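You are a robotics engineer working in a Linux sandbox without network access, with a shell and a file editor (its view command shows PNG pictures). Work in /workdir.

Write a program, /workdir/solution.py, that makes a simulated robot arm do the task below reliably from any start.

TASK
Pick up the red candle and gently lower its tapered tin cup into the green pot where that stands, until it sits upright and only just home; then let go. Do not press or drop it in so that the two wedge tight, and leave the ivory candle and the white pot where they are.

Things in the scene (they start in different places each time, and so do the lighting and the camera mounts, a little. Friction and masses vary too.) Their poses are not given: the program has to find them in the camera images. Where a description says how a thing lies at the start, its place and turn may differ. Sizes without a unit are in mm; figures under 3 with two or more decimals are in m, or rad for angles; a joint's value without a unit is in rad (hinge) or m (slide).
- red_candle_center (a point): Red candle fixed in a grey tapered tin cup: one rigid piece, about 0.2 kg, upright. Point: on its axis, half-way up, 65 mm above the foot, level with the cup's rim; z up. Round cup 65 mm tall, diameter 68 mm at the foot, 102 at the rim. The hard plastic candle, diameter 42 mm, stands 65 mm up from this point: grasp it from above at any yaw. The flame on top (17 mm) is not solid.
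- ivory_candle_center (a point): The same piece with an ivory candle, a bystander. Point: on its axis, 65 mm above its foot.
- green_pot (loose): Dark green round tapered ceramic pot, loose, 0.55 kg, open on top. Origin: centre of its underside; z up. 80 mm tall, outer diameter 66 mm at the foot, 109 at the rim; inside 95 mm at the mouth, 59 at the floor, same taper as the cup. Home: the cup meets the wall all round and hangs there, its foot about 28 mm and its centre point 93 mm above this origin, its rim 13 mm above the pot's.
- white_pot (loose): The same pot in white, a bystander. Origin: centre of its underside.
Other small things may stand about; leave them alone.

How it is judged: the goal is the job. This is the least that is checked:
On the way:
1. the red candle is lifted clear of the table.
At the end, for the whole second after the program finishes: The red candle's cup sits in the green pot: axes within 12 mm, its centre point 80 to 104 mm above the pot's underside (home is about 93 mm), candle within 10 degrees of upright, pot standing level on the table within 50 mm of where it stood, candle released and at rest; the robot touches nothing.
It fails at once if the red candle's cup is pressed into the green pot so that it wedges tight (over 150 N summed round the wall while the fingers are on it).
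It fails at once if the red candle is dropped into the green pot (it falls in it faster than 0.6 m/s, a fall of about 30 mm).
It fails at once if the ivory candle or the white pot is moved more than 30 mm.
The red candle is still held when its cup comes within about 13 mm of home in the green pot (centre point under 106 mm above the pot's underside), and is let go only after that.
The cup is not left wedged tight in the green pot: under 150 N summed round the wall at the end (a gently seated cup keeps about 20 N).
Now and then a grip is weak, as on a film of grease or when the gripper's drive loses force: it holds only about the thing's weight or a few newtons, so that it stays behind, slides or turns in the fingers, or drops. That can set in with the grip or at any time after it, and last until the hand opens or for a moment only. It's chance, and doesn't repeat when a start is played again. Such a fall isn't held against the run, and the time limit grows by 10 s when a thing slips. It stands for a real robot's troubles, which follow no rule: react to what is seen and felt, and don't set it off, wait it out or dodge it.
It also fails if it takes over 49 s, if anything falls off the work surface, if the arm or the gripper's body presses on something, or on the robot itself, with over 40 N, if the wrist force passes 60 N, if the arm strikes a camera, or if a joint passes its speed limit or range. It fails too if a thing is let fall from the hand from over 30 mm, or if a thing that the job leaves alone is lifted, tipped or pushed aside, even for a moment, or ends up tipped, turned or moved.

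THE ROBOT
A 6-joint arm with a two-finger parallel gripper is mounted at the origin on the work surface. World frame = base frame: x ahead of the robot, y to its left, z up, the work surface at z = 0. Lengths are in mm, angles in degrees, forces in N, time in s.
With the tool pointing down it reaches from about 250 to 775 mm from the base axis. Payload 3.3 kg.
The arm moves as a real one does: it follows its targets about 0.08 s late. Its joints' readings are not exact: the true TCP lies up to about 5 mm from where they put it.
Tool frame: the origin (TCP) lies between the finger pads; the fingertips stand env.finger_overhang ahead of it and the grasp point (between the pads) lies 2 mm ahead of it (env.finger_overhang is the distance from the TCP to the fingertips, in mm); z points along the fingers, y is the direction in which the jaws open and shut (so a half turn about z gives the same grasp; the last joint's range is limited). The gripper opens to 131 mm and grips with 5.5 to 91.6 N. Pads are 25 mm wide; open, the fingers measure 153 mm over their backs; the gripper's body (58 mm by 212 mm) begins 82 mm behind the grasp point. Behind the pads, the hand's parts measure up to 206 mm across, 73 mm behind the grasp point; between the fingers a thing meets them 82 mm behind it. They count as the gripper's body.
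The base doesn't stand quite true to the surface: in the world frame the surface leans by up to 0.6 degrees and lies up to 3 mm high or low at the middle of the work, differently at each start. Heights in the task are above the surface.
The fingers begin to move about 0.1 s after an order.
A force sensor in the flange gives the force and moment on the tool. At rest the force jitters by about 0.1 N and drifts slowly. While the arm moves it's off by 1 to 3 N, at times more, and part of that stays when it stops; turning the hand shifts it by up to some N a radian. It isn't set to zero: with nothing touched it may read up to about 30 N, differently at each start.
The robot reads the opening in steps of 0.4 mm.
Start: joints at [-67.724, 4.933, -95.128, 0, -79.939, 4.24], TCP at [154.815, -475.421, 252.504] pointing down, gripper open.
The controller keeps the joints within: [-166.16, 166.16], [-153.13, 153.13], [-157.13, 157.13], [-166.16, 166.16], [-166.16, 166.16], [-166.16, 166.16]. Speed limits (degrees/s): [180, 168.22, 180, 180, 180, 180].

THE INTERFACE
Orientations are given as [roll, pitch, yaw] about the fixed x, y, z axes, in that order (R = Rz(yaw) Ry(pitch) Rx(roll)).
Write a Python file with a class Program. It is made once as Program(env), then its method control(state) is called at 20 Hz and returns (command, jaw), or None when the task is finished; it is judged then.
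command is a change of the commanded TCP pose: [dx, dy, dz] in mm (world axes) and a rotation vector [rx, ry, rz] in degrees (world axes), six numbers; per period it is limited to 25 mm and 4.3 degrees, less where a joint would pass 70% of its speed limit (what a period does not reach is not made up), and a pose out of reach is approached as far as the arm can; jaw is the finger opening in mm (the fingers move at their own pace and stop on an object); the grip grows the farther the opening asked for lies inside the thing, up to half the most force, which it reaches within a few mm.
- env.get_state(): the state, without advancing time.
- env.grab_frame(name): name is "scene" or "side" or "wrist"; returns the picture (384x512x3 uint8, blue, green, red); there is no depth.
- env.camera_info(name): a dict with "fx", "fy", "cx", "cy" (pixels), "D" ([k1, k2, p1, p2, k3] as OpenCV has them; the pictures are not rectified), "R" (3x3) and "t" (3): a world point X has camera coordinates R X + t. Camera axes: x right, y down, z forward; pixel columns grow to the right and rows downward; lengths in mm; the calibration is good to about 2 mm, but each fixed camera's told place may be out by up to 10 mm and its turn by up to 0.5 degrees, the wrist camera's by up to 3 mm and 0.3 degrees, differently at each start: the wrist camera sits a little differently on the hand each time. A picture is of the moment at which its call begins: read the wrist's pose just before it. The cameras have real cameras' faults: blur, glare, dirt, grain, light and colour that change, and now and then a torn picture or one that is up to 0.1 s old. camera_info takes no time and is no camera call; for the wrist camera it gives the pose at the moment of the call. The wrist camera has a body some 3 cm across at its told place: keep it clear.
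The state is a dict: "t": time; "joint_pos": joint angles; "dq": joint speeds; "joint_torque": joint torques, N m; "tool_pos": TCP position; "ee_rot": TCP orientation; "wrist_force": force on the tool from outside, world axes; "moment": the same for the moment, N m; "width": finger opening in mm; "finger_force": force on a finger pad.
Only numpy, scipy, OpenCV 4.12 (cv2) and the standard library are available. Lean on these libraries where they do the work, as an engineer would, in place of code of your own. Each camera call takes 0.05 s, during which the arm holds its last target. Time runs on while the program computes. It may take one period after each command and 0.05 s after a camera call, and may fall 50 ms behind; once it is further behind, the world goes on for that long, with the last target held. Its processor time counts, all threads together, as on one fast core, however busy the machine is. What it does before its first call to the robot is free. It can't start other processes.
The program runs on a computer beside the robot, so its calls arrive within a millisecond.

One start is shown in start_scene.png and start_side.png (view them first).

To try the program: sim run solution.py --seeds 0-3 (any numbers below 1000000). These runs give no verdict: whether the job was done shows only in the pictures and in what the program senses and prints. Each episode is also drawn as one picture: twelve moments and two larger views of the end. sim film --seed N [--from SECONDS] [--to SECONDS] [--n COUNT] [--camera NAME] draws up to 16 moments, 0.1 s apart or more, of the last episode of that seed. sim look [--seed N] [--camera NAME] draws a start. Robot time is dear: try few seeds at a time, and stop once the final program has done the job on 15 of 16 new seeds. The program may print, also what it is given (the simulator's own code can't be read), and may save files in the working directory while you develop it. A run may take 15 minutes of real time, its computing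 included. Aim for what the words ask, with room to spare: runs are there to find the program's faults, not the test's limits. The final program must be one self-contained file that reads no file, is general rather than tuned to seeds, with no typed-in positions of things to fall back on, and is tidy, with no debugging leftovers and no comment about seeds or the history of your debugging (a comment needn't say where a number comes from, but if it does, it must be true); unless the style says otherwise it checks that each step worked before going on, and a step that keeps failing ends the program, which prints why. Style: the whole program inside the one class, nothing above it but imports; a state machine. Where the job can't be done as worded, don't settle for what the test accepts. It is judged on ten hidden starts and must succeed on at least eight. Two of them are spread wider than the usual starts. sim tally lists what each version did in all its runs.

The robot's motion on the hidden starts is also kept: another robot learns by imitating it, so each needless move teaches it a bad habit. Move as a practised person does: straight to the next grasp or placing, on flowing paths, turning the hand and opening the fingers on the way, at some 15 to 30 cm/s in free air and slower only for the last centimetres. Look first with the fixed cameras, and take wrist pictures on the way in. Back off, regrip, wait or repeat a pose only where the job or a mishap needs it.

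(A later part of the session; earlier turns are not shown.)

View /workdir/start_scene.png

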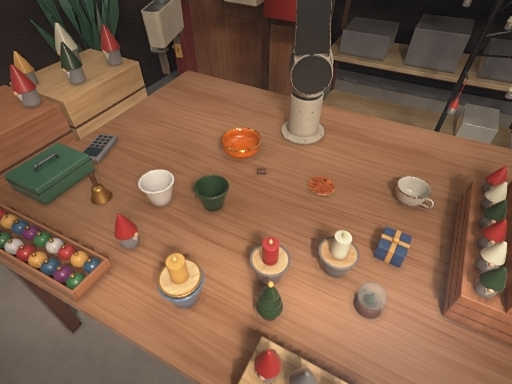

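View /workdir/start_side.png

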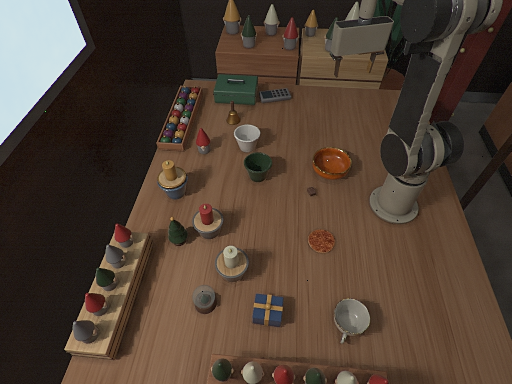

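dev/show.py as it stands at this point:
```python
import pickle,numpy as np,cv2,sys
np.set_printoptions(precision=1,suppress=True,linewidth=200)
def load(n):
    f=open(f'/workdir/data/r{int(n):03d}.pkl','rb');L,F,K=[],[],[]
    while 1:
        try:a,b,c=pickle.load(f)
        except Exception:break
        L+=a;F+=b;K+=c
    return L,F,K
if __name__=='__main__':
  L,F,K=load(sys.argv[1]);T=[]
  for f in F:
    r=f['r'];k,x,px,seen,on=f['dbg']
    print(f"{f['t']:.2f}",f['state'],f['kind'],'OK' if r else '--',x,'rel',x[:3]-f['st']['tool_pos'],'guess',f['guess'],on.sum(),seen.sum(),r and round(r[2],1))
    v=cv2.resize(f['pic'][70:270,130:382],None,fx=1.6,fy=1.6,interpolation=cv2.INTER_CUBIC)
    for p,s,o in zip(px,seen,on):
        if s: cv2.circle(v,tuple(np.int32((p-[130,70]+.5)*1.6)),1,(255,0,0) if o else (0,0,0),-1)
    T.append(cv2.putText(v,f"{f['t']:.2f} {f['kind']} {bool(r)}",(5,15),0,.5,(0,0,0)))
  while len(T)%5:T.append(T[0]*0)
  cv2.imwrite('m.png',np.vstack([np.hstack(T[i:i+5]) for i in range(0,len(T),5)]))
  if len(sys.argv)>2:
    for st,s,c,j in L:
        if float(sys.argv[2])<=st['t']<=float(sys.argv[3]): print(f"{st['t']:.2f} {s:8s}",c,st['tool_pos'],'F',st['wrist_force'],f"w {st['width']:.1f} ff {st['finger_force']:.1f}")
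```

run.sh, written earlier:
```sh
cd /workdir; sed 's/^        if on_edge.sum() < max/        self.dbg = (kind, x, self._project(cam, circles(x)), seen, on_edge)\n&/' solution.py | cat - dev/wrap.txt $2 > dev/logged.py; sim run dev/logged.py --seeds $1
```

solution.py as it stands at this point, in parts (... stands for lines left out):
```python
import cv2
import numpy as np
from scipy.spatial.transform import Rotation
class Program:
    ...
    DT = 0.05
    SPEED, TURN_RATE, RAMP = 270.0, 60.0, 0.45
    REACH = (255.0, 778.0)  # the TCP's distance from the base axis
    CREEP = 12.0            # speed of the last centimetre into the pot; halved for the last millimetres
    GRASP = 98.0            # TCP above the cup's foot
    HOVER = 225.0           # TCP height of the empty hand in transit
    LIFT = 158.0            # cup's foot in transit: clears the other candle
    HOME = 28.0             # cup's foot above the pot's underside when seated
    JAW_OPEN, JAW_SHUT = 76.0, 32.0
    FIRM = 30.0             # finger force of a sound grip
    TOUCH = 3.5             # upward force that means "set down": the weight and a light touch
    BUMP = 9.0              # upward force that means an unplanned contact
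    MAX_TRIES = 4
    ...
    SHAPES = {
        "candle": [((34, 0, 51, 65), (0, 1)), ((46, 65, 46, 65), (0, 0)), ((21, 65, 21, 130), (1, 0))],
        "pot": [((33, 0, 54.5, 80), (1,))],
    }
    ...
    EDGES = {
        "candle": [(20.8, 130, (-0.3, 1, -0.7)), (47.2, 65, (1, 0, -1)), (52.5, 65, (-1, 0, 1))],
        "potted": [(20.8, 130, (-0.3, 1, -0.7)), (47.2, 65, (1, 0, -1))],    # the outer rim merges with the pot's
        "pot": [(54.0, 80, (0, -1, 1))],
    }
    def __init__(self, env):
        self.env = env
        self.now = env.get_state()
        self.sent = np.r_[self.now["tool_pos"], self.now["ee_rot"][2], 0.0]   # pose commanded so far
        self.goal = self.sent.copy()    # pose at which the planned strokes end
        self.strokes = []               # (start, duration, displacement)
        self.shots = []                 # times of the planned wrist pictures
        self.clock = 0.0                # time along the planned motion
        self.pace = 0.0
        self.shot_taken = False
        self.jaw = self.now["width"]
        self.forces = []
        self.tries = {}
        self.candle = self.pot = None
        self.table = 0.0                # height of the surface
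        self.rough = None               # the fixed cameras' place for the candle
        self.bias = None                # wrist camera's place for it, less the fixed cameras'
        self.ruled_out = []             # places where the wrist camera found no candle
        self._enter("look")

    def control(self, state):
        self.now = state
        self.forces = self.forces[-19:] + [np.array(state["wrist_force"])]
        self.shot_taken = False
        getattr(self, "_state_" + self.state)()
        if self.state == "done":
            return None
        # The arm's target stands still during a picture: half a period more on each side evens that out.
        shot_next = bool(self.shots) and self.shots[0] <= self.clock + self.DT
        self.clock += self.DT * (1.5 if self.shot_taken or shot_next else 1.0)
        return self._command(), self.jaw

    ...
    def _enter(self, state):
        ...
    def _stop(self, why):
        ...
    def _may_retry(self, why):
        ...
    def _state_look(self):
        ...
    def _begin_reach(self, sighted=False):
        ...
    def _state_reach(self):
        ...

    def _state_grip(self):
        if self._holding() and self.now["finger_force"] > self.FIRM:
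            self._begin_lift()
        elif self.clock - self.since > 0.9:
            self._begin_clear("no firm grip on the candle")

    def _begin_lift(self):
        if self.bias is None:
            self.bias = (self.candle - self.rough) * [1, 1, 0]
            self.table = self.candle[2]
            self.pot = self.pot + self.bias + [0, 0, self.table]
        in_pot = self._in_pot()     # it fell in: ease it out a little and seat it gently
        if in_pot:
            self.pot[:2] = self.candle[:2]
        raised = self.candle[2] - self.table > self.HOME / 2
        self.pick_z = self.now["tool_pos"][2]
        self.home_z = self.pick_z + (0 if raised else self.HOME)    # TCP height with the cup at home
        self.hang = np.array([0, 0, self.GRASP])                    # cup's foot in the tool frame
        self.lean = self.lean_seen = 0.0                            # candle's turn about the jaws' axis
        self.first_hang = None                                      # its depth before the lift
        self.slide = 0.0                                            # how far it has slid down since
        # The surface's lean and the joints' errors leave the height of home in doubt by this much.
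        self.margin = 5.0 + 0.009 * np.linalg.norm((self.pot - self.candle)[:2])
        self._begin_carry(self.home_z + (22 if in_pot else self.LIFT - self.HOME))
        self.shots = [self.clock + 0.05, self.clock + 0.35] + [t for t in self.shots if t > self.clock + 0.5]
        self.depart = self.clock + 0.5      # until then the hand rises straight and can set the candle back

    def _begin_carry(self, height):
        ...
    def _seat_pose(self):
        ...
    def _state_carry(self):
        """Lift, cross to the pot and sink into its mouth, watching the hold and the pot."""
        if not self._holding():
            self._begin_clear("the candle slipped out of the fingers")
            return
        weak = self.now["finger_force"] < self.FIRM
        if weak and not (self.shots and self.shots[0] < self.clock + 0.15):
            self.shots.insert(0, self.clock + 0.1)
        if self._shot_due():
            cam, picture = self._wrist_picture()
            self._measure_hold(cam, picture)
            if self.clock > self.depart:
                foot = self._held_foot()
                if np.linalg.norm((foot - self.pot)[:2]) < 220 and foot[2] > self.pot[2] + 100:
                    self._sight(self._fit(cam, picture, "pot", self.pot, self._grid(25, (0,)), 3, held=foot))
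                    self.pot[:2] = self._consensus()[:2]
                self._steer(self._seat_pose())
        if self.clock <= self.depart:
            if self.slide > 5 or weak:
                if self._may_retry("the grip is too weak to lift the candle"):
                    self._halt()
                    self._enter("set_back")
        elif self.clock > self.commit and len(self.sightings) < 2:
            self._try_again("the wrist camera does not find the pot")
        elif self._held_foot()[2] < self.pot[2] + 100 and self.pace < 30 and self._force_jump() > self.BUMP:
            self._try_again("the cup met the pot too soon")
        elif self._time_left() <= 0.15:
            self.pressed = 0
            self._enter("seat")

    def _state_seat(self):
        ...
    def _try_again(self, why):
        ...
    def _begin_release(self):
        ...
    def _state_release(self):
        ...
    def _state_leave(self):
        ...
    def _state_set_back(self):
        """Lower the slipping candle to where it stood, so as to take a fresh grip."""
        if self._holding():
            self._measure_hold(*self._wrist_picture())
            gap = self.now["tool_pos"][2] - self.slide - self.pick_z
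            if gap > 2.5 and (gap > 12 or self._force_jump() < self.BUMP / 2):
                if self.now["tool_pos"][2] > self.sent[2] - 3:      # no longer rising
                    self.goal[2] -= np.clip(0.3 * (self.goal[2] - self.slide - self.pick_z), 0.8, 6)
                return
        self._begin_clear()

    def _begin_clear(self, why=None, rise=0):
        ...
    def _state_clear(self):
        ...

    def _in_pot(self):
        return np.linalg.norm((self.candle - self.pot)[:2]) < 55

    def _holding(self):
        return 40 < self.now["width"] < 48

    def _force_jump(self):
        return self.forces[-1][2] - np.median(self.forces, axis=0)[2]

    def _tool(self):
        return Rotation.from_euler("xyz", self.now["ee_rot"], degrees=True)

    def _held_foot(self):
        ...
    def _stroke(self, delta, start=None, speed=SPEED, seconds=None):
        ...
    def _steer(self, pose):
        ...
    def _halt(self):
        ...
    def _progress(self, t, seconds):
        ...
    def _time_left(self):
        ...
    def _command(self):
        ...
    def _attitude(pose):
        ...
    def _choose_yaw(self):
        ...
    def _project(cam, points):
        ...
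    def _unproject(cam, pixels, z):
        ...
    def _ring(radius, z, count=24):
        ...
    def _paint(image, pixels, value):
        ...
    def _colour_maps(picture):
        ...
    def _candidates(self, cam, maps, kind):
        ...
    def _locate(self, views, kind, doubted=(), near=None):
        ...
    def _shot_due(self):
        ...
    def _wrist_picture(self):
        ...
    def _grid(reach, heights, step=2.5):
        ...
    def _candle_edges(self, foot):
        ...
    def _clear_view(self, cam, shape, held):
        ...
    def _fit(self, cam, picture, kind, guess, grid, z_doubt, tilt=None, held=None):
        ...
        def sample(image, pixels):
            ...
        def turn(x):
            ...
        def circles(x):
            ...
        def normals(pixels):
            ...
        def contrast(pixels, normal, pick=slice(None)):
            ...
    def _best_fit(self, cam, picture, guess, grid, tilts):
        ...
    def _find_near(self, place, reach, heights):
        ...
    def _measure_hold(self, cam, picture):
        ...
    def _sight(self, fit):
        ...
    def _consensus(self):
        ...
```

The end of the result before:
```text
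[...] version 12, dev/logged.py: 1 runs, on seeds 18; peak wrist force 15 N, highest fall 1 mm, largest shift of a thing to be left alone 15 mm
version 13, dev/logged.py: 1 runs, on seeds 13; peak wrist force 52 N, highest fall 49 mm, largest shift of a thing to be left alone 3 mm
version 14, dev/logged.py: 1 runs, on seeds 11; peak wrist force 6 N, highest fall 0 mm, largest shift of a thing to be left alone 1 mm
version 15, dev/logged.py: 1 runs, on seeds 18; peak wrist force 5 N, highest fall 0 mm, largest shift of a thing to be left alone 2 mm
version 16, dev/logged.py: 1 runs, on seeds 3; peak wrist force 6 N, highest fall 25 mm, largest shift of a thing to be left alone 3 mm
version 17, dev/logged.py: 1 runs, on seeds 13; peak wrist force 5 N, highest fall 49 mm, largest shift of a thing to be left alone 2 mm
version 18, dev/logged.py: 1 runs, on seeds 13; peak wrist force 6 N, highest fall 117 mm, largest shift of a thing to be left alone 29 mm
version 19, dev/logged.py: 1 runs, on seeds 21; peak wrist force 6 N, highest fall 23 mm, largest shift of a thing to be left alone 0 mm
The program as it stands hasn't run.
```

```bash
cd /workdir; python3 - <<'E'
s=open('solution.py').read()
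def R(a,b):
    global s
    assert a in s,a
    s=s.replace(a,b)
R('''        # The arm's target stands still during a picture: half a period more on each side evens that out.
        shot_next = bool(self.shots) and self.shots[0] <= self.clock + self.DT
        self.clock += self.DT * (1.5 if self.shot_taken or shot_next else 1.0)
''','''        # With a weak grip the hand slows down: a candle that falls at full speed topples.
        self.tempo = 0.25 if self.state == "carry" and not self._firm() else min(self.tempo + 0.15, 1.0)
        # The arm's target stands still during a picture: half a period more on each side evens that out.
        tick = self.DT * self.tempo
        shot_next = bool(self.shots) and self.shots[0] <= self.clock + tick
        self.clock += tick * (1.5 if self.shot_taken or shot_next else 1.0)
''')
R('''        self.pace = 0.0
''','''        self.tempo = 1.0                # share of the planned speed
        self.pace = 0.0                 # sideways speed of the last step
''')
R('''        weak = self.now["finger_force"] < self.FIRM
        if weak and not (self.shots and self.shots[0] < self.clock + 0.15):
            self.shots.insert(0, self.clock + 0.1)
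''','''        if not self._firm() and not (self.shots and self.shots[0] < self.clock + 0.06):
            self.shots.insert(0, self.clock + 0.05)
''')
R("self.slide > 5 or weak","self.slide > 5 or not self._firm()")
R('if self._holding() and self.now["finger_force"] > self.FIRM:','if self._holding() and self._firm():')
R('''    def _force_jump(self)''','''    def _firm(self):
        return self.now["finger_force"] > self.FIRM

    def _force_jump(self)''')
R('''        in_pot = self._in_pot()     # it fell in: ease it out a little and seat it gently
        if in_pot:
''','''        if self._in_pot():
''')
R('''        self._begin_carry(self.home_z + (22 if in_pot else self.LIFT - self.HOME))
''','''        self._lift_off()

    def _lift_off(self):
        # A candle that fell into the pot is only eased out a little, to be seated gently.
        self._begin_carry(self.home_z + (22 if self._in_pot() else self.LIFT - self.HOME))
''')
R("            self._begin_lift()\n","            self._take_hold()\n");R("def _begin_lift(self):","def _take_hold(self):")
R('''            gap = self.now["tool_pos"][2] - self.slide - self.pick_z
''','''            if self._firm() and self.slide < 5:     # the weakness passed and did no harm
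                self._lift_off()
                return
            gap = self.now["tool_pos"][2] - self.slide - self.pick_z
''')
R("the grip is too weak to lift the candle","the grip weakens at the lift")
open('solution.py','w').write(s)
t=open('dev/inj.txt').read()
t=t.replace("        r = super().control(st)\n","""        if MODE == 'weakdrop' and s.state == 'carry' and s.fired is None and age > AGE: s.fired = t
        if MODE == 'weakdrop' and s.fired and t - s.fired < .4: st['finger_force'] = min(12, st['finger_force'])
        r = super().control(st)
""").replace("            if MODE == 'slide' and t","            if MODE == 'weakdrop' and .12 < t - s.fired < .26: jaw = 50\n            if MODE == 'slide' and t")
open('dev/inj.txt','w').write(t)
E
for m in weakdrop:13:2.0 weakdrop:17:1.6 fakeweak:18:0; do IFS=: read a b c <<< $m; (cat dev/inj.txt; echo "MODE='$a';AGE=$c") > dev/x.txt; echo "== $m"; bash dev/run.sh $b dev/x.txt; done; sim tally | tail -4
```

```text
== weakdrop:13:2.0
seed 13: ran (9.88 s, 0.38 s of it while the program computed)
  peaks (forces smoothed over 0.04 s; joint_speed as a share of its limit): {'wrist_N': 5.73, 'joint_speed': 0.26}
  printed:
    /workdir/data/r034.pkl
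    [0.00 look] [0.00 reach] [2.85 grip] [3.15 carry] 5.6 s: the candle slipped out of the fingers
    [5.60 clear] [6.15 look] 6.4 s: the fallen candle is not found standing upright
    [6.41 clear] [6.91 look] 7.1 s: the fallen candle is not found standing upright
    [7.10 clear] [7.60 look] 7.8 s: the fallen candle is not found standing upright
    [7.78 clear] [8.28 look] Stopped: the fallen candle is not found standing upright, time after time
    [8.48 done] 
seed 13 drawn, picture: /workdir/pics/film_37_13.png
1 run
== weakdrop:17:1.6
seed 17: ran (10.77 s, 0.38 s of it while the program computed)
  peaks (forces smoothed over 0.04 s; joint_speed as a share of its limit): {'wrist_N': 4.88, 'joint_speed': 0.27}
  printed:
    /workdir/data/r035.pkl
    [0.00 look] [0.00 reach] [4.25 grip] [4.55 carry] 6.5 s: the candle slipped out of the fingers
    [6.55 clear] [7.10 look] 7.3 s: the fallen candle is not found standing upright
    [7.31 clear] [7.81 look] 8.0 s: the fallen candle is not found standing upright
    [8.00 clear] [8.50 look] 8.7 s: the fallen candle is not found standing upright
    [8.69 clear] [9.19 look] Stopped: the fallen candle is not found standing upright, time after time
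    [9.38 done] 
seed 17 drawn, picture: /workdir/pics/film_38_17.png
1 run
== fakeweak:18:0
seed 18: ran (8.35 s)
  peaks (forces smoothed over 0.04 s; joint_speed as a share of its limit): {'wrist_N': 4.48, 'joint_speed': 0.24}
  printed:
    /workdir/data/r036.pkl
    [0.00 look] [0.00 reach] [2.45 grip] [2.75 carry] 3.1 s: the grip weakens at the lift
    [3.15 set_back] [3.25 carry] [5.40 seat] [6.10 release] [6.25 leave] Seated: foot 29 mm above the surface, 0.4 degrees from upright.
    [7.00 done] 
seed 18 drawn, picture: /workdir/pics/film_39_18.png
1 run
version 20, dev/logged.py: 1 runs, on seeds 13; peak wrist force 6 N, highest fall 117 mm, largest shift of a thing to be left alone 0 mm
version 21, dev/logged.py: 1 runs, on seeds 17; peak wrist force 5 N, highest fall 53 mm, largest shift of a thing to be left alone 2 mm
version 22, dev/logged.py: 1 runs, on seeds 18; peak wrist force 4 N, highest fall 0 mm, largest shift of a thing to be left alone 1 mm
The program as it stands hasn't run.
```

```bash
cd /workdir; sim film --seed 13 --from 5.4 --to 6.5 --n 12 --camera side; python3 dev/show.py 34 5.25 5.8 | tail -10 | cut -c1-130;python3 - <<'E'
import sys;sys.path[:0]=['dev'];from show import *
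rows=[]
for n in (34,35):
  L,F,K=load(n);C=[f for f in F if f['state']=='clear']
  rows.append(np.hstack([K[-2][3],K[-1][3],C[0]['pic'],C[-1]['pic']]))
cv2.imwrite('m2.png',np.vstack(rows))
E
```

View /workdir/m2.png

View /workdir/pics/part_3_13.png

```text
picture: /workdir/pics/part_3_13.png
5.30 carry    [448.1  85.3 252.6  38.    0. ] [449.3  75.6 253.8] F [ 2.8 11.2  0.9] w 41.5 ff 12.0
5.35 carry    [447.2  88.6 252.6  38.    0. ] [448.2  80.1 253.9] F [3.2 7.9 1.7] w 41.5 ff 12.0
5.40 carry    [446.3  91.8 252.6  38.    0. ] [447.8  83.4 253.8] F [3.4 7.2 1.1] w 41.5 ff 12.0
5.45 carry    [444.9  96.7 252.6  38.    0. ] [447.4  86.3 253.6] F [3.2 8.  1.1] w 41.5 ff 12.0
5.50 carry    [443.6 101.5 252.6  38.    0. ] [446.7  89.4 253.4] F [3.6 7.  3.6] w 45.7 ff 0.0
5.60 clear    [443.6 101.5 253.2  38.    0. ] [445.1  95.7 253.2] F [3.8 7.1 3.7] w 49.5 ff 0.0
5.65 clear    [443.6 101.5 253.2  38.    0. ] [444.3  98.6 253.2] F [2.9 8.5 2.9] w 49.9 ff 0.0
5.70 clear    [443.6 101.5 253.2  38.    0. ] [443.8 100.7 253.4] F [3.6 8.5 3.3] w 44.9 ff 0.0
5.75 clear    [443.6 101.5 253.2  38.    0. ] [443.7 101.3 253.5] F [3.7 7.7 3.4] w 49.9 ff 0.0
5.80 clear    [443.6 101.5 253.2  38.    0. ] [443.7 101.3 253.6] F [3.8 7.5 3.6] w 59.1 ff 0.0
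```

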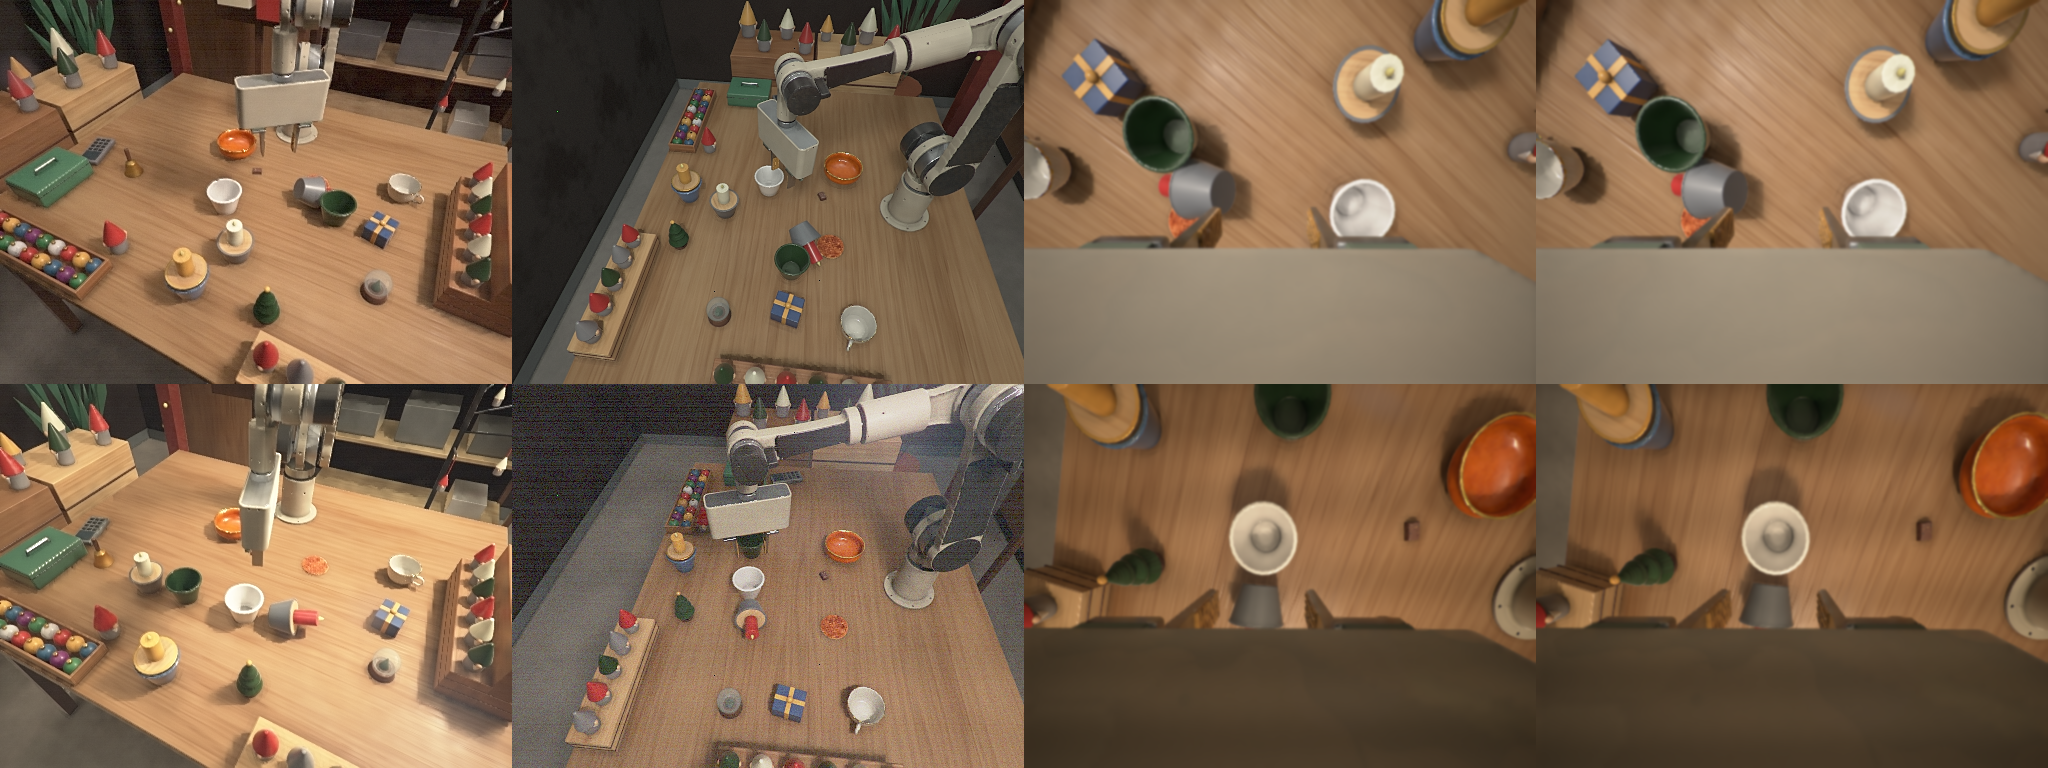

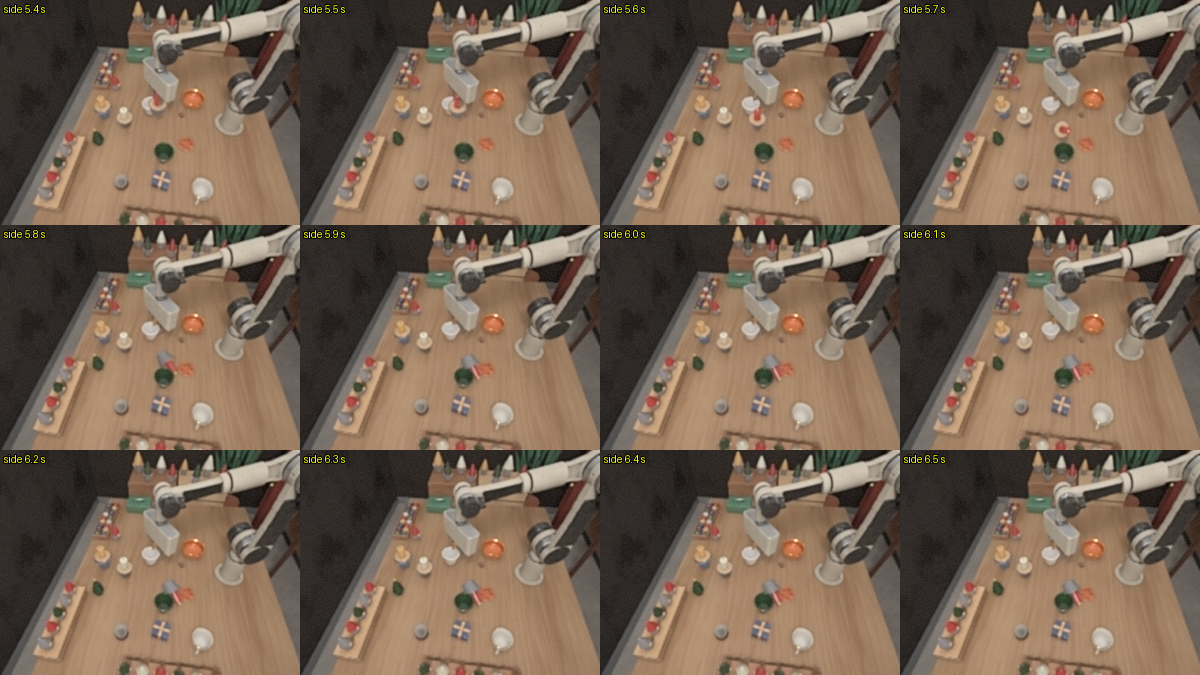

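```bash
cd /workdir; sed -i 's/# With a weak grip the hand slows down: a candle that falls at full speed topples./# With a weak grip the hand slows down, so that it can follow a candle that slides./' solution.py; sed -n 1,345p solution.py; awk 'length>120' solution.py; sim run solution.py --seeds 100-107 | grep -v drawn
```

```text
import cv2
import numpy as np
from scipy.spatial.transform import Rotation


class Program:
    """Seats the red candle's tin cup in the green pot.

    States: look -> reach -> grip -> carry -> seat -> release -> leave -> done.
    After a mishap: (set_back ->) clear -> reach, by way of look if the candle is not below the hand.
    Lengths are in mm, angles in degrees. A thing's position is the centre of its underside.
    A hand pose is [x, y, z, yaw, pitch]; at pitch 0 the fingers point down.
    """

    DT = 0.05
    SPEED, TURN_RATE, RAMP = 270.0, 60.0, 0.45
    REACH = (255.0, 778.0)  # the TCP's distance from the base axis
    CREEP = 12.0            # speed of the last centimetre into the pot; halved for the last millimetres
    GRASP = 98.0            # TCP above the cup's foot
    HOVER = 225.0           # TCP height of the empty hand in transit
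    LIFT = 158.0            # cup's foot in transit: clears the other candle
    HOME = 28.0             # cup's foot above the pot's underside when seated
    JAW_OPEN, JAW_SHUT = 76.0, 32.0
    FIRM = 30.0             # finger force of a sound grip
    TOUCH = 3.5             # upward force that means "set down": the weight and a light touch
    BUMP = 9.0              # upward force that means an unplanned contact
    MAX_TRIES = 4

    # Fixed-camera templates: cone sections (r0, z0, r1, z1) and their value in each colour map.
    SHAPES = {
        "candle": [((34, 0, 51, 65), (0, 1)), ((46, 65, 46, 65), (0, 0)), ((21, 65, 21, 130), (1, 0))],
        "pot": [((33, 0, 54.5, 80), (1,))],
    }
    # Wrist-camera edges: visible radius, height, and the mix of log(B, G, R) that rises outward.
    EDGES = {
        "candle": [(20.8, 130, (-0.3, 1, -0.7)), (47.2, 65, (1, 0, -1)), (52.5, 65, (-1, 0, 1))],
        "potted": [(20.8, 130, (-0.3, 1, -0.7)), (47.2, 65, (1, 0, -1))],    # the outer rim merges with the pot's
        "pot": [(54.0, 80, (0, -1, 1))],
    }

    def __init__(self, env):
        self.env = env
        self.now = env.get_state()
        self.sent = np.r_[self.now["tool_pos"], self.now["ee_rot"][2], 0.0]   # pose commanded so far
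        self.goal = self.sent.copy()    # pose at which the planned strokes end
        self.strokes = []               # (start, duration, displacement)
        self.shots = []                 # times of the planned wrist pictures
        self.clock = 0.0                # time along the planned motion
        self.tempo = 1.0                # share of the planned speed
        self.pace = 0.0                 # sideways speed of the last step
        self.shot_taken = False
        self.jaw = self.now["width"]
        self.forces = []
        self.tries = {}
        self.candle = self.pot = None
        self.table = 0.0                # height of the surface
        self.rough = None               # the fixed cameras' place for the candle
        self.bias = None                # wrist camera's place for it, less the fixed cameras'
        self.ruled_out = []             # places where the wrist camera found no candle
        self._enter("look")

    def control(self, state):
        self.now = state
        self.forces = self.forces[-19:] + [np.array(state["wrist_force"])]
        self.shot_taken = False
        getattr(self, "_state_" + self.state)()
        if self.state == "done":
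            return None
        # With a weak grip the hand slows down, so that it can follow a candle that slides.
        self.tempo = 0.25 if self.state == "carry" and not self._firm() else min(self.tempo + 0.15, 1.0)
        # The arm's target stands still during a picture: half a period more on each side evens that out.
        tick = self.DT * self.tempo
        shot_next = bool(self.shots) and self.shots[0] <= self.clock + tick
        self.clock += tick * (1.5 if self.shot_taken or shot_next else 1.0)
        return self._command(), self.jaw

    # ------------------------------------------------------------------ states

    def _enter(self, state):
        self.state, self.since = state, self.clock

    def _stop(self, why):
        print("Stopped:", why)
        self._enter("done")

    def _may_retry(self, why):
        self.tries[why] = self.tries.get(why, 0) + 1
        if self.tries[why] >= self.MAX_TRIES:
            self._stop(why + ", time after time")
            return False
        print(f"{self.now['t']:.1f} s: {why}")
        return True

    def _state_look(self):
        """Find the candle and the pot with the two fixed cameras."""
        if self._time_left() > 0:
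            return
        views = [(self.env.camera_info(n), self._colour_maps(self.env.grab_frame(n))) for n in ("scene", "side")]
        pot = self._locate(views, "pot")
        if self.bias is None:
            self.pot, self.rough = pot, self._locate(views, "candle", doubted=self.ruled_out)
            if self.pot is not None and self.rough is not None:
                self.candle = self.rough
                self._begin_reach()
            elif self._may_retry("the red candle or the green pot is not to be seen"):
                self._stroke([0, 0, 0], seconds=0.3)
        elif self._may_retry("the fallen candle is not found standing upright"):
            # It fell near the hand and may have knocked the pot: go over it and look from above.
            if pot is not None and np.linalg.norm((pot - self.pot)[:2]) < 80:
                self.pot[:2] = (pot + self.bias)[:2]
            candle = self._locate(views, "candle", near=self.goal[:2])
            shift = np.zeros(2) if candle is None else (candle + self.bias)[:2] - self.goal[:2]
            self._stroke([0, 0, 0], self._stroke(shift), seconds=0.3)
            self._enter("clear")

    def _begin_reach(self, sighted=False):
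        self.sightings = [(self.candle, 0.3)] if sighted else []
        self.expected_z = self.candle[2]
        self.jaw = self.JAW_OPEN
        shift = self.candle[:2] - self.goal[:2]
        if sighted and np.linalg.norm(shift) < 8:
            self._stroke([*shift, self.candle[2] + self.GRASP - self.goal[2], 0, -self.goal[4]], speed=190)
        else:
            start = self.clock
            if self.goal[2] < self.HOVER - 30:
                start = self._stroke([0, 0, self.HOVER - self.goal[2]]) - 0.3
            turn = 0 if self._in_pot() else self._choose_yaw() - self.goal[3]
            over = self._stroke([*shift, self.HOVER - self.goal[2], turn, -self.goal[4]], start)
            over = max(over, start + 0.55)
            self._stroke([0, 0, self.candle[2] + self.GRASP - self.HOVER], over - 0.55, speed=190)
            self.shots = [over + t for t in (-0.55, -0.3, -0.1, 0.1)]
        self._enter("reach")

    def _state_reach(self):
        """Swing over the candle and sink round it, steering by wrist pictures."""
        if self._shot_due():
            kind = self._candle_edges(self.candle)
            self._sight(self._fit(*self._wrist_picture(), kind, self.candle, self._grid(30, (-6, 6)), 8))
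            if self.sightings:
                self.candle = self._consensus()
                self.candle[2] = np.clip(self.candle[2], self.expected_z - 8, self.expected_z + 10)
                self._steer(np.r_[self.candle + [0, 0, self.GRASP], self.goal[3:]])
            elif len(self.shots) <= 1:
                self.ruled_out.append(self.rough)
                self._begin_clear("the wrist camera does not find the candle")
                return
        if not self.shots and self._force_jump() > self.BUMP:
            self._begin_clear("the fingers met something", rise=30)
        elif not self.shots and self._time_left() < 0.15:
            self.jaw = self.JAW_SHUT
            self._enter("grip")

    def _state_grip(self):
        if self._holding() and self._firm():
            self._take_hold()
        elif self.clock - self.since > 0.9:
            self._begin_clear("no firm grip on the candle")

    def _take_hold(self):
        if self.bias is None:
            self.bias = (self.candle - self.rough) * [1, 1, 0]
            self.table = self.candle[2]
            self.pot = self.pot + self.bias + [0, 0, self.table]
        if self._in_pot():
            self.pot[:2] = self.candle[:2]
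        raised = self.candle[2] - self.table > self.HOME / 2
        self.pick_z = self.now["tool_pos"][2]
        self.home_z = self.pick_z + (0 if raised else self.HOME)    # TCP height with the cup at home
        self.hang = np.array([0, 0, self.GRASP])                    # cup's foot in the tool frame
        self.lean = self.lean_seen = 0.0                            # candle's turn about the jaws' axis
        self.first_hang = None                                      # its depth before the lift
        self.slide = 0.0                                            # how far it has slid down since
        # The surface's lean and the joints' errors leave the height of home in doubt by this much.
        self.margin = 5.0 + 0.009 * np.linalg.norm((self.pot - self.candle)[:2])
        self._lift_off()

    def _lift_off(self):
        # A candle that fell into the pot is only eased out a little, to be seated gently.
        self._begin_carry(self.home_z + (22 if self._in_pot() else self.LIFT - self.HOME))
        self.shots = [self.clock + 0.05, self.clock + 0.35] + [t for t in self.shots if t > self.clock + 0.5]
        self.depart = self.clock + 0.5      # until then the hand rises straight and can set the candle back

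    def _begin_carry(self, height):
        end = self._seat_pose()
        up = self._stroke([0, 0, height - self.goal[2]])
        over = self._stroke((end - self.goal) * [1, 1, 0, 1, 1], up - self.RAMP)
        sink = max(over - 0.4, up)
        down = self._stroke([0, 0, end[2] - height], sink, speed=170)
        watch = np.arange(up - 0.1, over - 1.0, 0.55)
        aim = [sink + t for t in (-0.3, -0.05, 0.15, 0.35, 0.6)]
        self.shots = [t for t in [*watch, *aim] if t < down - 0.2]
        self.sightings = [(self.pot.copy(), 0.012)]
        # The cup goes no lower unless the wrist camera has seen the pot by this time.
        self.commit = sink + 0.15 if height > self.home_z + 80 else np.inf
        self.depart = self.clock
        self._enter("carry")

    def _seat_pose(self):
        """The hand pose that holds the cup upright on the pot's axis, just short of home."""
        pose = np.r_[0, 0, self.home_z + self.slide + self.margin, self.goal[3], -self.lean]
        pose[:2] = (self.pot - self._attitude(pose).apply(self.hang))[:2]
        return pose

    def _state_carry(self):
        """Lift, cross to the pot and sink into its mouth, watching the hold and the pot."""
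        if not self._holding():
            self._begin_clear("the candle slipped out of the fingers")
            return
        if not self._firm() and not (self.shots and self.shots[0] < self.clock + 0.06):
            self.shots.insert(0, self.clock + 0.05)
        if self._shot_due():
            cam, picture = self._wrist_picture()
            self._measure_hold(cam, picture)
            if self.clock > self.depart:
                foot = self._held_foot()
                if np.linalg.norm((foot - self.pot)[:2]) < 220 and foot[2] > self.pot[2] + 100:
                    self._sight(self._fit(cam, picture, "pot", self.pot, self._grid(25, (0,)), 3, held=foot))
                    self.pot[:2] = self._consensus()[:2]
                self._steer(self._seat_pose())
        if self.clock <= self.depart:
            if self.slide > 5 or not self._firm():
                if self._may_retry("the grip weakens at the lift"):
                    self._halt()
                    self._enter("set_back")
        elif self.clock > self.commit and len(self.sightings) < 2:
            self._try_again("the wrist camera does not find the pot")
        elif self._held_foot()[2] < self.pot[2] + 100 and self.pace < 30 and self._force_jump() > self.BUMP:
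            self._try_again("the cup met the pot too soon")
        elif self._time_left() <= 0.15:
            self.pressed = 0
            self._enter("seat")

    def _state_seat(self):
        """Creep down, giving way sideways to the pot's wall, until the pot bears the cup."""
        if not self._holding():
            self._begin_clear("the candle slipped out of the fingers")
            return
        if self.clock - self.since < 0.33:      # take the force's zero while the arm settles into the creep
            early = self._force_jump() > self.BUMP / 2
            self.rest = np.median(self.forces if early else self.forces[-3:], axis=0)
            if not early:
                self.goal[2] -= self.CREEP * self.DT
                return
            self.since = self.clock - 0.35
        force = self.forces[-1] - self.rest
        side = np.linalg.norm(force[:2])
        if side > 1.0:
            self.goal[:2] += force[:2] / side * min(0.1 * side, 0.4)
        self.pressed = self.pressed + 1 if force[2] > self.TOUCH else 0
        if self.pressed:
            self.strokes = []
            self.goal[2] = max(self.sent[2], self.now["tool_pos"][2] - 0.3)
            if self.pressed >= 2 and (side < 0.5 * force[2] or self.pressed > 20):
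                self._begin_release()
        elif self.goal[2] > self.home_z + self.slide - self.margin - 2 and self.clock - self.since < 6:
            near = self.goal[2] < self.home_z + self.slide + 2 or np.linalg.norm(force) > 1.2
            self.goal[2] -= self.CREEP * self.DT * (0.5 if near else 1.0)
        else:
            # A weak grip passes on no force; then the cup is seen to have stopped at home.
            self._measure_hold(*self._wrist_picture())
            if abs(self.now["tool_pos"][2] - self.slide - self.home_z) < self.margin:
                self._begin_release()
            else:
                self._try_again("the cup finds no seat")

    def _try_again(self, why):
        """Rise to where the pot can be seen and come down anew."""
        if self._may_retry(why):
            self._halt()
            self._begin_carry(self.home_z + self.slide + self.LIFT - self.HOME)

    def _begin_release(self):
        self.candle = self._held_foot()
        self.jaw = self.JAW_OPEN
        self._enter("release")

    def _state_release(self):
        if self.now["width"] > 45:
            self._stroke([0, 0, 80 - self.slide])
            self._enter("leave")
        elif self.clock - self.since > 2:
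            self._stop("the fingers do not open")

    def _state_leave(self):
        """Rise off the candle and see that it stayed upright in the pot."""
        if self._time_left() > 0:
            return
        fit = self._find_near(self.candle, 10, (-8, 0, 8))
        if fit is None:
            self._may_retry("the seated candle is not to be seen")
            return
        self.candle, axis = fit[:2]
        tilt = np.degrees(np.arccos(axis[2]))
        height = self.candle[2] - self.table
        if tilt < 7 and self._in_pot() and height < self.HOME + self.margin + 8:
            print(f"Seated: foot {height:.0f} mm above the surface, {tilt:.1f} degrees from upright.")
            self._enter("done")
        elif self._may_retry("the candle does not sit right"):
            self._begin_reach(sighted=True)

    def _state_set_back(self):
        """Lower the slipping candle to where it stood, so as to take a fresh grip."""
        if self._holding():
            self._measure_hold(*self._wrist_picture())
            if self._firm() and self.slide < 5:     # the weakness passed and did no harm
                self._lift_off()
                return
            gap = self.now["tool_pos"][2] - self.slide - self.pick_z
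            if gap > 2.5 and (gap > 12 or self._force_jump() < self.BUMP / 2):
                if self.now["tool_pos"][2] > self.sent[2] - 3:      # no longer rising
                    self.goal[2] -= np.clip(0.3 * (self.goal[2] - self.slide - self.pick_z), 0.8, 6)
                return
        self._begin_clear()

    def _begin_clear(self, why=None, rise=0):
        if why is None or self._may_retry(why):
            self._halt()
            self._stroke([0, 0, rise], seconds=0.45)
            self.jaw = self.JAW_OPEN
            self._enter("clear")

    def _state_clear(self):
        """With the hand open and still, see where the candle has come to rest."""
        if self._time_left() > 0:
            return
        fit = self._find_near(np.r_[self.goal[:2], self.table + self.HOME], 50, (-self.HOME, 0))
        if fit is not None and fit[3] > 0.65:
            self.candle = fit[0]
            self._begin_reach(sighted=True)
        else:
            self._stroke([0, 0, max(self.HOVER + 30 - self.goal[2], 0)])
            self._enter("look")

    def _in_pot(self):
        return np.linalg.norm((self.candle - self.pot)[:2]) < 55

    def _holding(self):
        return 40 < self.now["width"] < 48

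    def _firm(self):
        return self.now["finger_force"] > self.FIRM

    def _force_jump(self):
        return self.forces[-1][2] - np.median(self.forces, axis=0)[2]

seed 100: ran (10.3 s)
  peaks (forces smoothed over 0.04 s; joint_speed as a share of its limit): {'wrist_N': 6.3, 'joint_speed': 0.25}
  printed:
    Seated: foot 28 mm above the surface, 0.4 degrees from upright.
seed 101: ran (11.2 s)
  peaks (forces smoothed over 0.04 s; joint_speed as a share of its limit): {'wrist_N': 5.43, 'joint_speed': 0.24}
  printed:
    Seated: foot 29 mm above the surface, 0.4 degrees from upright.
seed 102: ran (9.85 s)
  peaks (forces smoothed over 0.04 s; joint_speed as a share of its limit): {'wrist_N': 5.22, 'joint_speed': 0.2}
  printed:
    Seated: foot 30 mm above the surface, 0.3 degrees from upright.
seed 103: ran (10.9 s)
  peaks (forces smoothed over 0.04 s; joint_speed as a share of its limit): {'wrist_N': 5.06, 'joint_speed': 0.29}
  printed:
    Seated: foot 28 mm above the surface, 0.1 degrees from upright.
seed 104: ran (9.1 s)
  peaks (forces smoothed over 0.04 s; joint_speed as a share of its limit): {'wrist_N': 4.59, 'joint_speed': 0.35}
  printed:
    Seated: foot 27 mm above the surface, 0.8 degrees from upright.
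seed 105: ran (11.25 s)
  peaks (forces smoothed over 0.04 s; joint_speed as a share of its limit): {'wrist_N': 10.29, 'joint_speed': 0.26}
  printed:
    Seated: foot 28 mm above the surface, 0.2 degrees from upright.
seed 106: ran (9.0 s)
  peaks (forces smoothed over 0.04 s; joint_speed as a share of its limit): {'wrist_N': 5.52, 'joint_speed': 0.21}
  printed:
    Seated: foot 25 mm above the surface, 0.6 degrees from upright.
seed 107: ran (9.55 s)
  peaks (forces smoothed over 0.04 s; joint_speed as a share of its limit): {'wrist_N': 7.79, 'joint_speed': 0.26}
  printed:
    Seated: foot 29 mm above the surface, 0.3 degrees from upright.
8 run
```

```bash
cd /workdir; python3 - <<'E'
s=open('solution.py').read()
def R(a,b):
    global s
    assert a in s,a
    s=s.replace(a,b)
R('''        self.shots = [t for t in [*watch, *aim] if t < down - 0.2]
''','''        self.last_shot = down - 0.2
        self.shots = [t for t in [*watch, *aim] if t < self.last_shot]
''')
R('''        if not self._firm() and not (self.shots and self.shots[0] < self.clock + 0.06):
''','''        if not self._firm() and min([*self.shots, self.last_shot]) > self.clock + 0.06:
''')
R('''            self.pressed = 0
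            self._enter("seat")''','''            self.shots, self.pressed = [], 0
            self._enter("seat")''')
open('solution.py','w').write(s)
t=open('dev/inj.txt').read()
t=t.replace("        r = super().control(st)\n","""        if MODE == 'stayweak' and s.state == 'carry' and age > AGE: st['finger_force'] = min(12, st['finger_force'])
        r = super().control(st)
""")
open('dev/inj.txt','w').write(t)
E
(cat dev/inj.txt; echo "MODE='stayweak';AGE=1.0") > dev/x.txt; bash dev/run.sh 18 dev/x.txt
```

```text
seed 18: ran (11.7 s)
  peaks (forces smoothed over 0.04 s; joint_speed as a share of its limit): {'wrist_N': 4.48, 'joint_speed': 0.23}
  printed:
    /workdir/data/r037.pkl
    [0.00 look] [0.00 reach] [2.45 grip] [2.75 carry] [8.75 seat] [9.45 release] [9.60 leave] Seated: foot 29 mm above the surface, 0.4 degrees from upright.
    [10.35 done] 
seed 18 drawn, picture: /workdir/pics/film_48_18.png
1 run
```

```bash
cd /workdir; sim run solution.py --seeds 200-215 | grep -v "printed:"; sim tally | tail -4
```

```text
seed 200: ran (9.55 s)
  peaks (forces smoothed over 0.04 s; joint_speed as a share of its limit): {'wrist_N': 6.39, 'joint_speed': 0.21}
    Seated: foot 27 mm above the surface, 0.2 degrees from upright.
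seed 201: ran (9.05 s)
  peaks (forces smoothed over 0.04 s; joint_speed as a share of its limit): {'wrist_N': 6.66, 'joint_speed': 0.26}
    Seated: foot 29 mm above the surface, 0.3 degrees from upright.
seed 202: ran (9.0 s)
  peaks (forces smoothed over 0.04 s; joint_speed as a share of its limit): {'wrist_N': 5.03, 'joint_speed': 0.24}
    Seated: foot 28 mm above the surface, 0.4 degrees from upright.
seed 203: ran (9.7 s)
  peaks (forces smoothed over 0.04 s; joint_speed as a share of its limit): {'wrist_N': 5.44, 'joint_speed': 0.2}
    Seated: foot 27 mm above the surface, 0.4 degrees from upright.
seed 204: ran (9.35 s)
  peaks (forces smoothed over 0.04 s; joint_speed as a share of its limit): {'wrist_N': 6.09, 'joint_speed': 0.41}
    Seated: foot 27 mm above the surface, 0.4 degrees from upright.
seed 205: ran (9.6 s)
  peaks (forces smoothed over 0.04 s; joint_speed as a share of its limit): {'wrist_N': 5.26, 'joint_speed': 0.23}
    Seated: foot 26 mm above the surface, 0.4 degrees from upright.
seed 206: ran (10.3 s)
  peaks (forces smoothed over 0.04 s; joint_speed as a share of its limit): {'wrist_N': 5.04, 'joint_speed': 0.2}
    Seated: foot 28 mm above the surface, 0.3 degrees from upright.
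seed 207: ran (10.45 s)
  peaks (forces smoothed over 0.04 s; joint_speed as a share of its limit): {'wrist_N': 5.15, 'joint_speed': 0.26}
    Seated: foot 26 mm above the surface, 0.6 degrees from upright.
seed 208: ran (10.2 s)
  peaks (forces smoothed over 0.04 s; joint_speed as a share of its limit): {'wrist_N': 6.49, 'joint_speed': 0.21}
    Seated: foot 25 mm above the surface, 0.4 degrees from upright.
seed 209: ran (9.3 s)
  peaks (forces smoothed over 0.04 s; joint_speed as a share of its limit): {'wrist_N': 7.94, 'joint_speed': 0.29}
    Seated: foot 25 mm above the surface, 0.6 degrees from upright.
seed 210: ran (10.7 s)
  peaks (forces smoothed over 0.04 s; joint_speed as a share of its limit): {'wrist_N': 5.59, 'joint_speed': 0.23}
    Seated: foot 29 mm above the surface, 0.2 degrees from upright.
seed 211: ran (9.9 s)
  peaks (forces smoothed over 0.04 s; joint_speed as a share of its limit): {'wrist_N': 4.92, 'joint_speed': 0.21}
    Seated: foot 29 mm above the surface, 0.3 degrees from upright.
seed 212: ran (12.3 s)
  peaks (forces smoothed over 0.04 s; joint_speed as a share of its limit): {'wrist_N': 6.0, 'joint_speed': 0.28}
    Seated: foot 27 mm above the surface, 0.2 degrees from upright.
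seed 213: ran (10.05 s)
  peaks (forces smoothed over 0.04 s; joint_speed as a share of its limit): {'wrist_N': 10.0, 'joint_speed': 0.23}
    3.1 s: the grip weakens at the lift
    Seated: foot 26 mm above the surface, 0.1 degrees from upright.
seed 214: ran (10.2 s)
  peaks (forces smoothed over 0.04 s; joint_speed as a share of its limit): {'wrist_N': 6.33, 'joint_speed': 0.24}
    Seated: foot 27 mm above the surface, 0.6 degrees from upright.
seed 215: ran (11.45 s)
  peaks (forces smoothed over 0.04 s; joint_speed as a share of its limit): {'wrist_N': 5.68, 'joint_speed': 0.28}
    Seated: foot 29 mm above the surface, 0.3 degrees from upright.
seed 200 drawn, picture: /workdir/pics/film_64_200.png
seed 201 drawn, picture: /workdir/pics/film_64_201.png
seed 202 drawn, picture: /workdir/pics/film_64_202.png
seed 203 drawn, picture: /workdir/pics/film_64_203.png
seed 204 drawn, picture: /workdir/pics/film_64_204.png
seed 205 drawn, picture: /workdir/pics/film_64_205.png
seed 206 drawn, picture: /workdir/pics/film_64_206.png
seed 207 drawn, picture: /workdir/pics/film_64_207.png
seed 208 drawn, picture: /workdir/pics/film_64_208.png
seed 209 drawn, picture: /workdir/pics/film_64_209.png
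seed 210 drawn, picture: /workdir/pics/film_64_210.png
seed 211 drawn, picture: /workdir/pics/film_64_211.png
seed 212 drawn, picture: /workdir/pics/film_64_212.png
seed 213 drawn, picture: /workdir/pics/film_64_213.png
seed 214 drawn, picture: /workdir/pics/film_64_214.png
seed 215 drawn, picture: /workdir/pics/film_64_215.png
16 run
version 22, dev/logged.py: 1 runs, on seeds 18; peak wrist force 4 N, highest fall 0 mm, largest shift of a thing to be left alone 1 mm
version 23, solution.py: 8 runs, on seeds 100-107; peak wrist force 10 N, highest fall 0 mm, largest shift of a thing to be left alone 1 mm
version 24, dev/logged.py: 1 runs, on seeds 18; peak wrist force 4 N, highest fall 0 mm, largest shift of a thing to be left alone 2 mm
version 25, solution.py as it stands: 16 runs, on seeds 200-215; peak wrist force 10 N, highest fall 0 mm, largest shift of a thing to be left alone 2 mm
```

```bash
cd /workdir; python3 -c "
import cv2,numpy as np
im=[cv2.imread(f'pics/film_64_{s}.png')[675:,600:][90:340,100:480] for s in range(200,216)]
cv2.imwrite('m.png',cv2.resize(np.vstack([np.hstack(im[i:i+4]) for i in range(0,16,4)]),None,fx=1.25,fy=1.25))"; grep -n "dbg\|seed\|open(" solution.py; head -5 solution.py
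```

View /workdir/m.png

```text
import cv2
import numpy as np
from scipy.spatial.transform import Rotation
```

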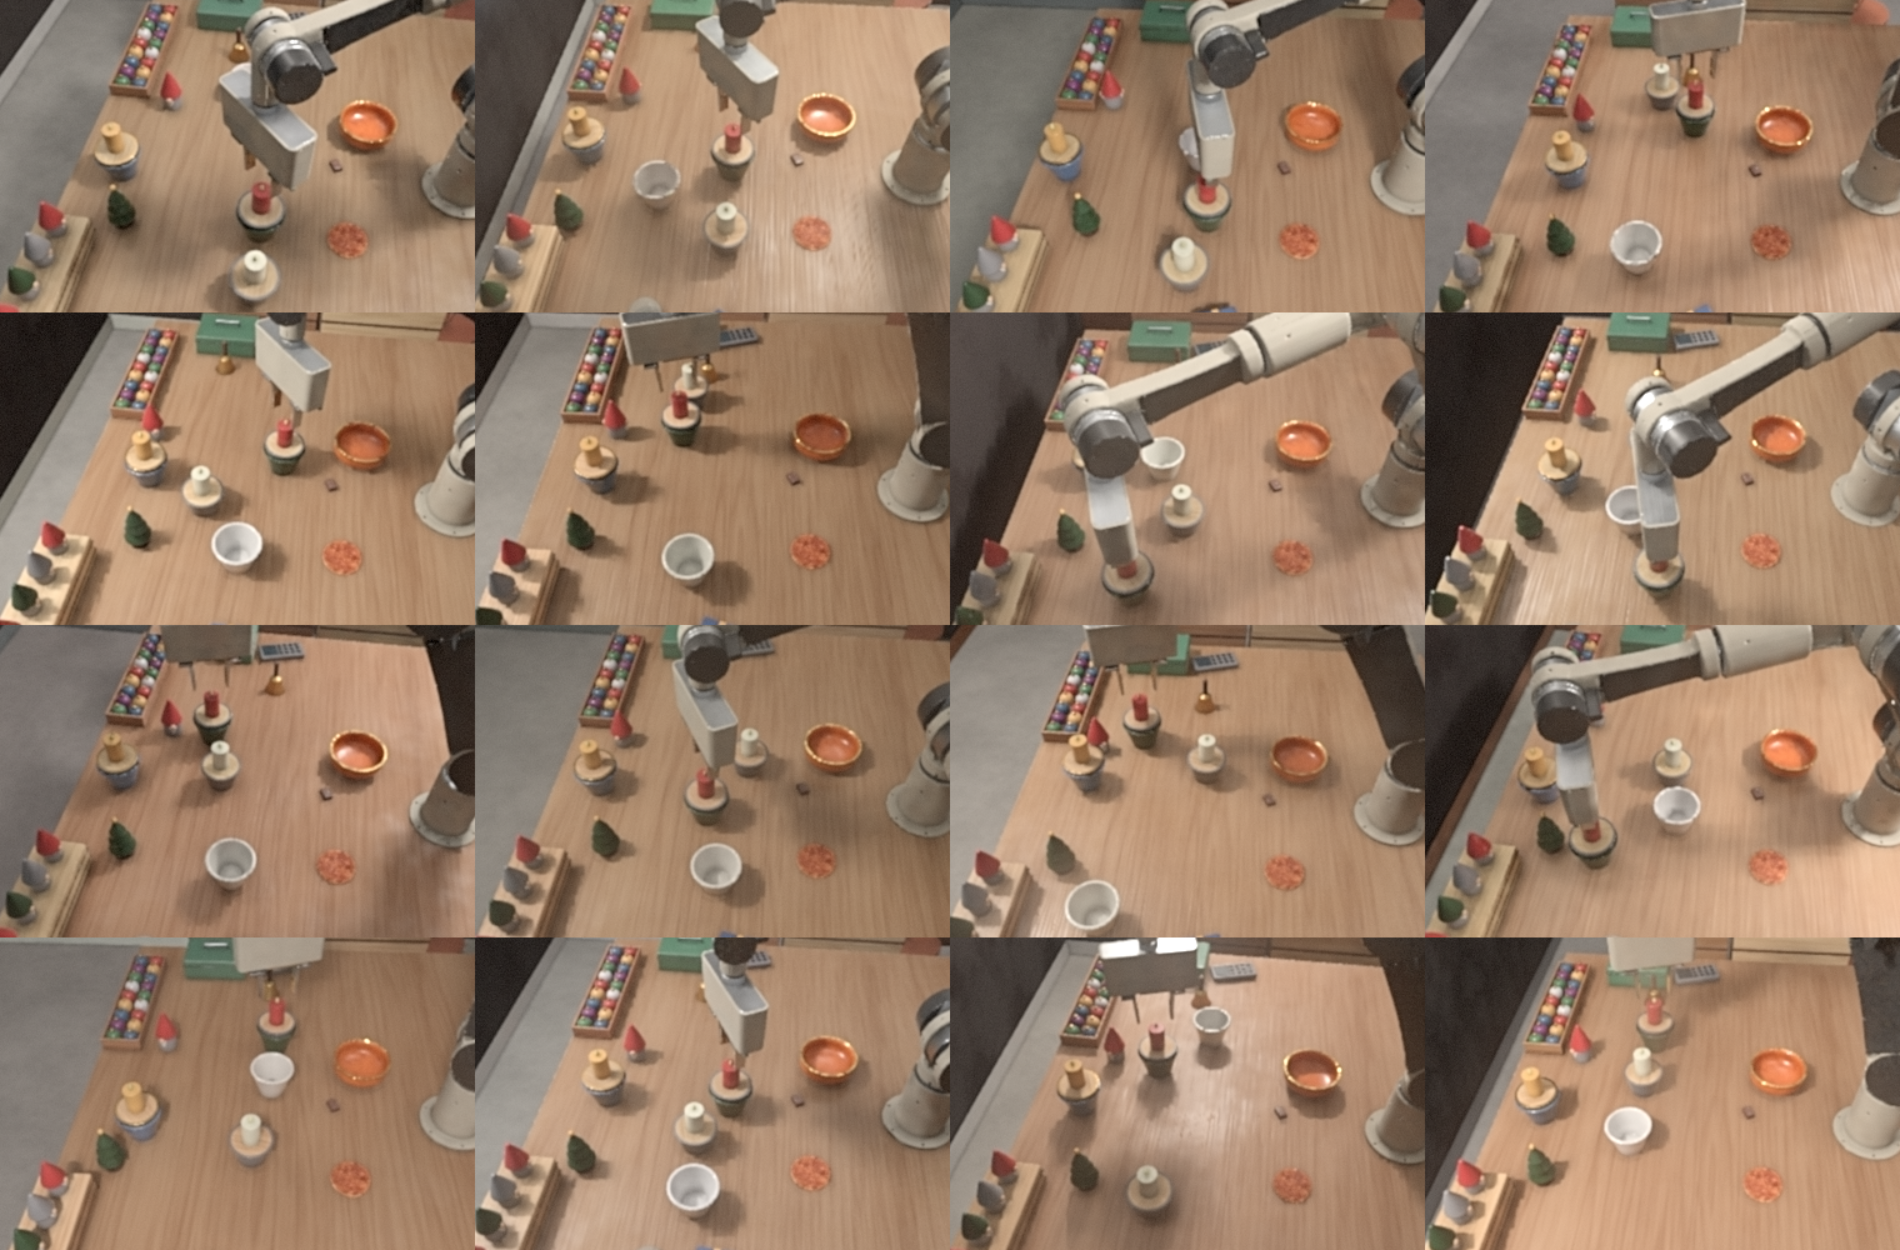

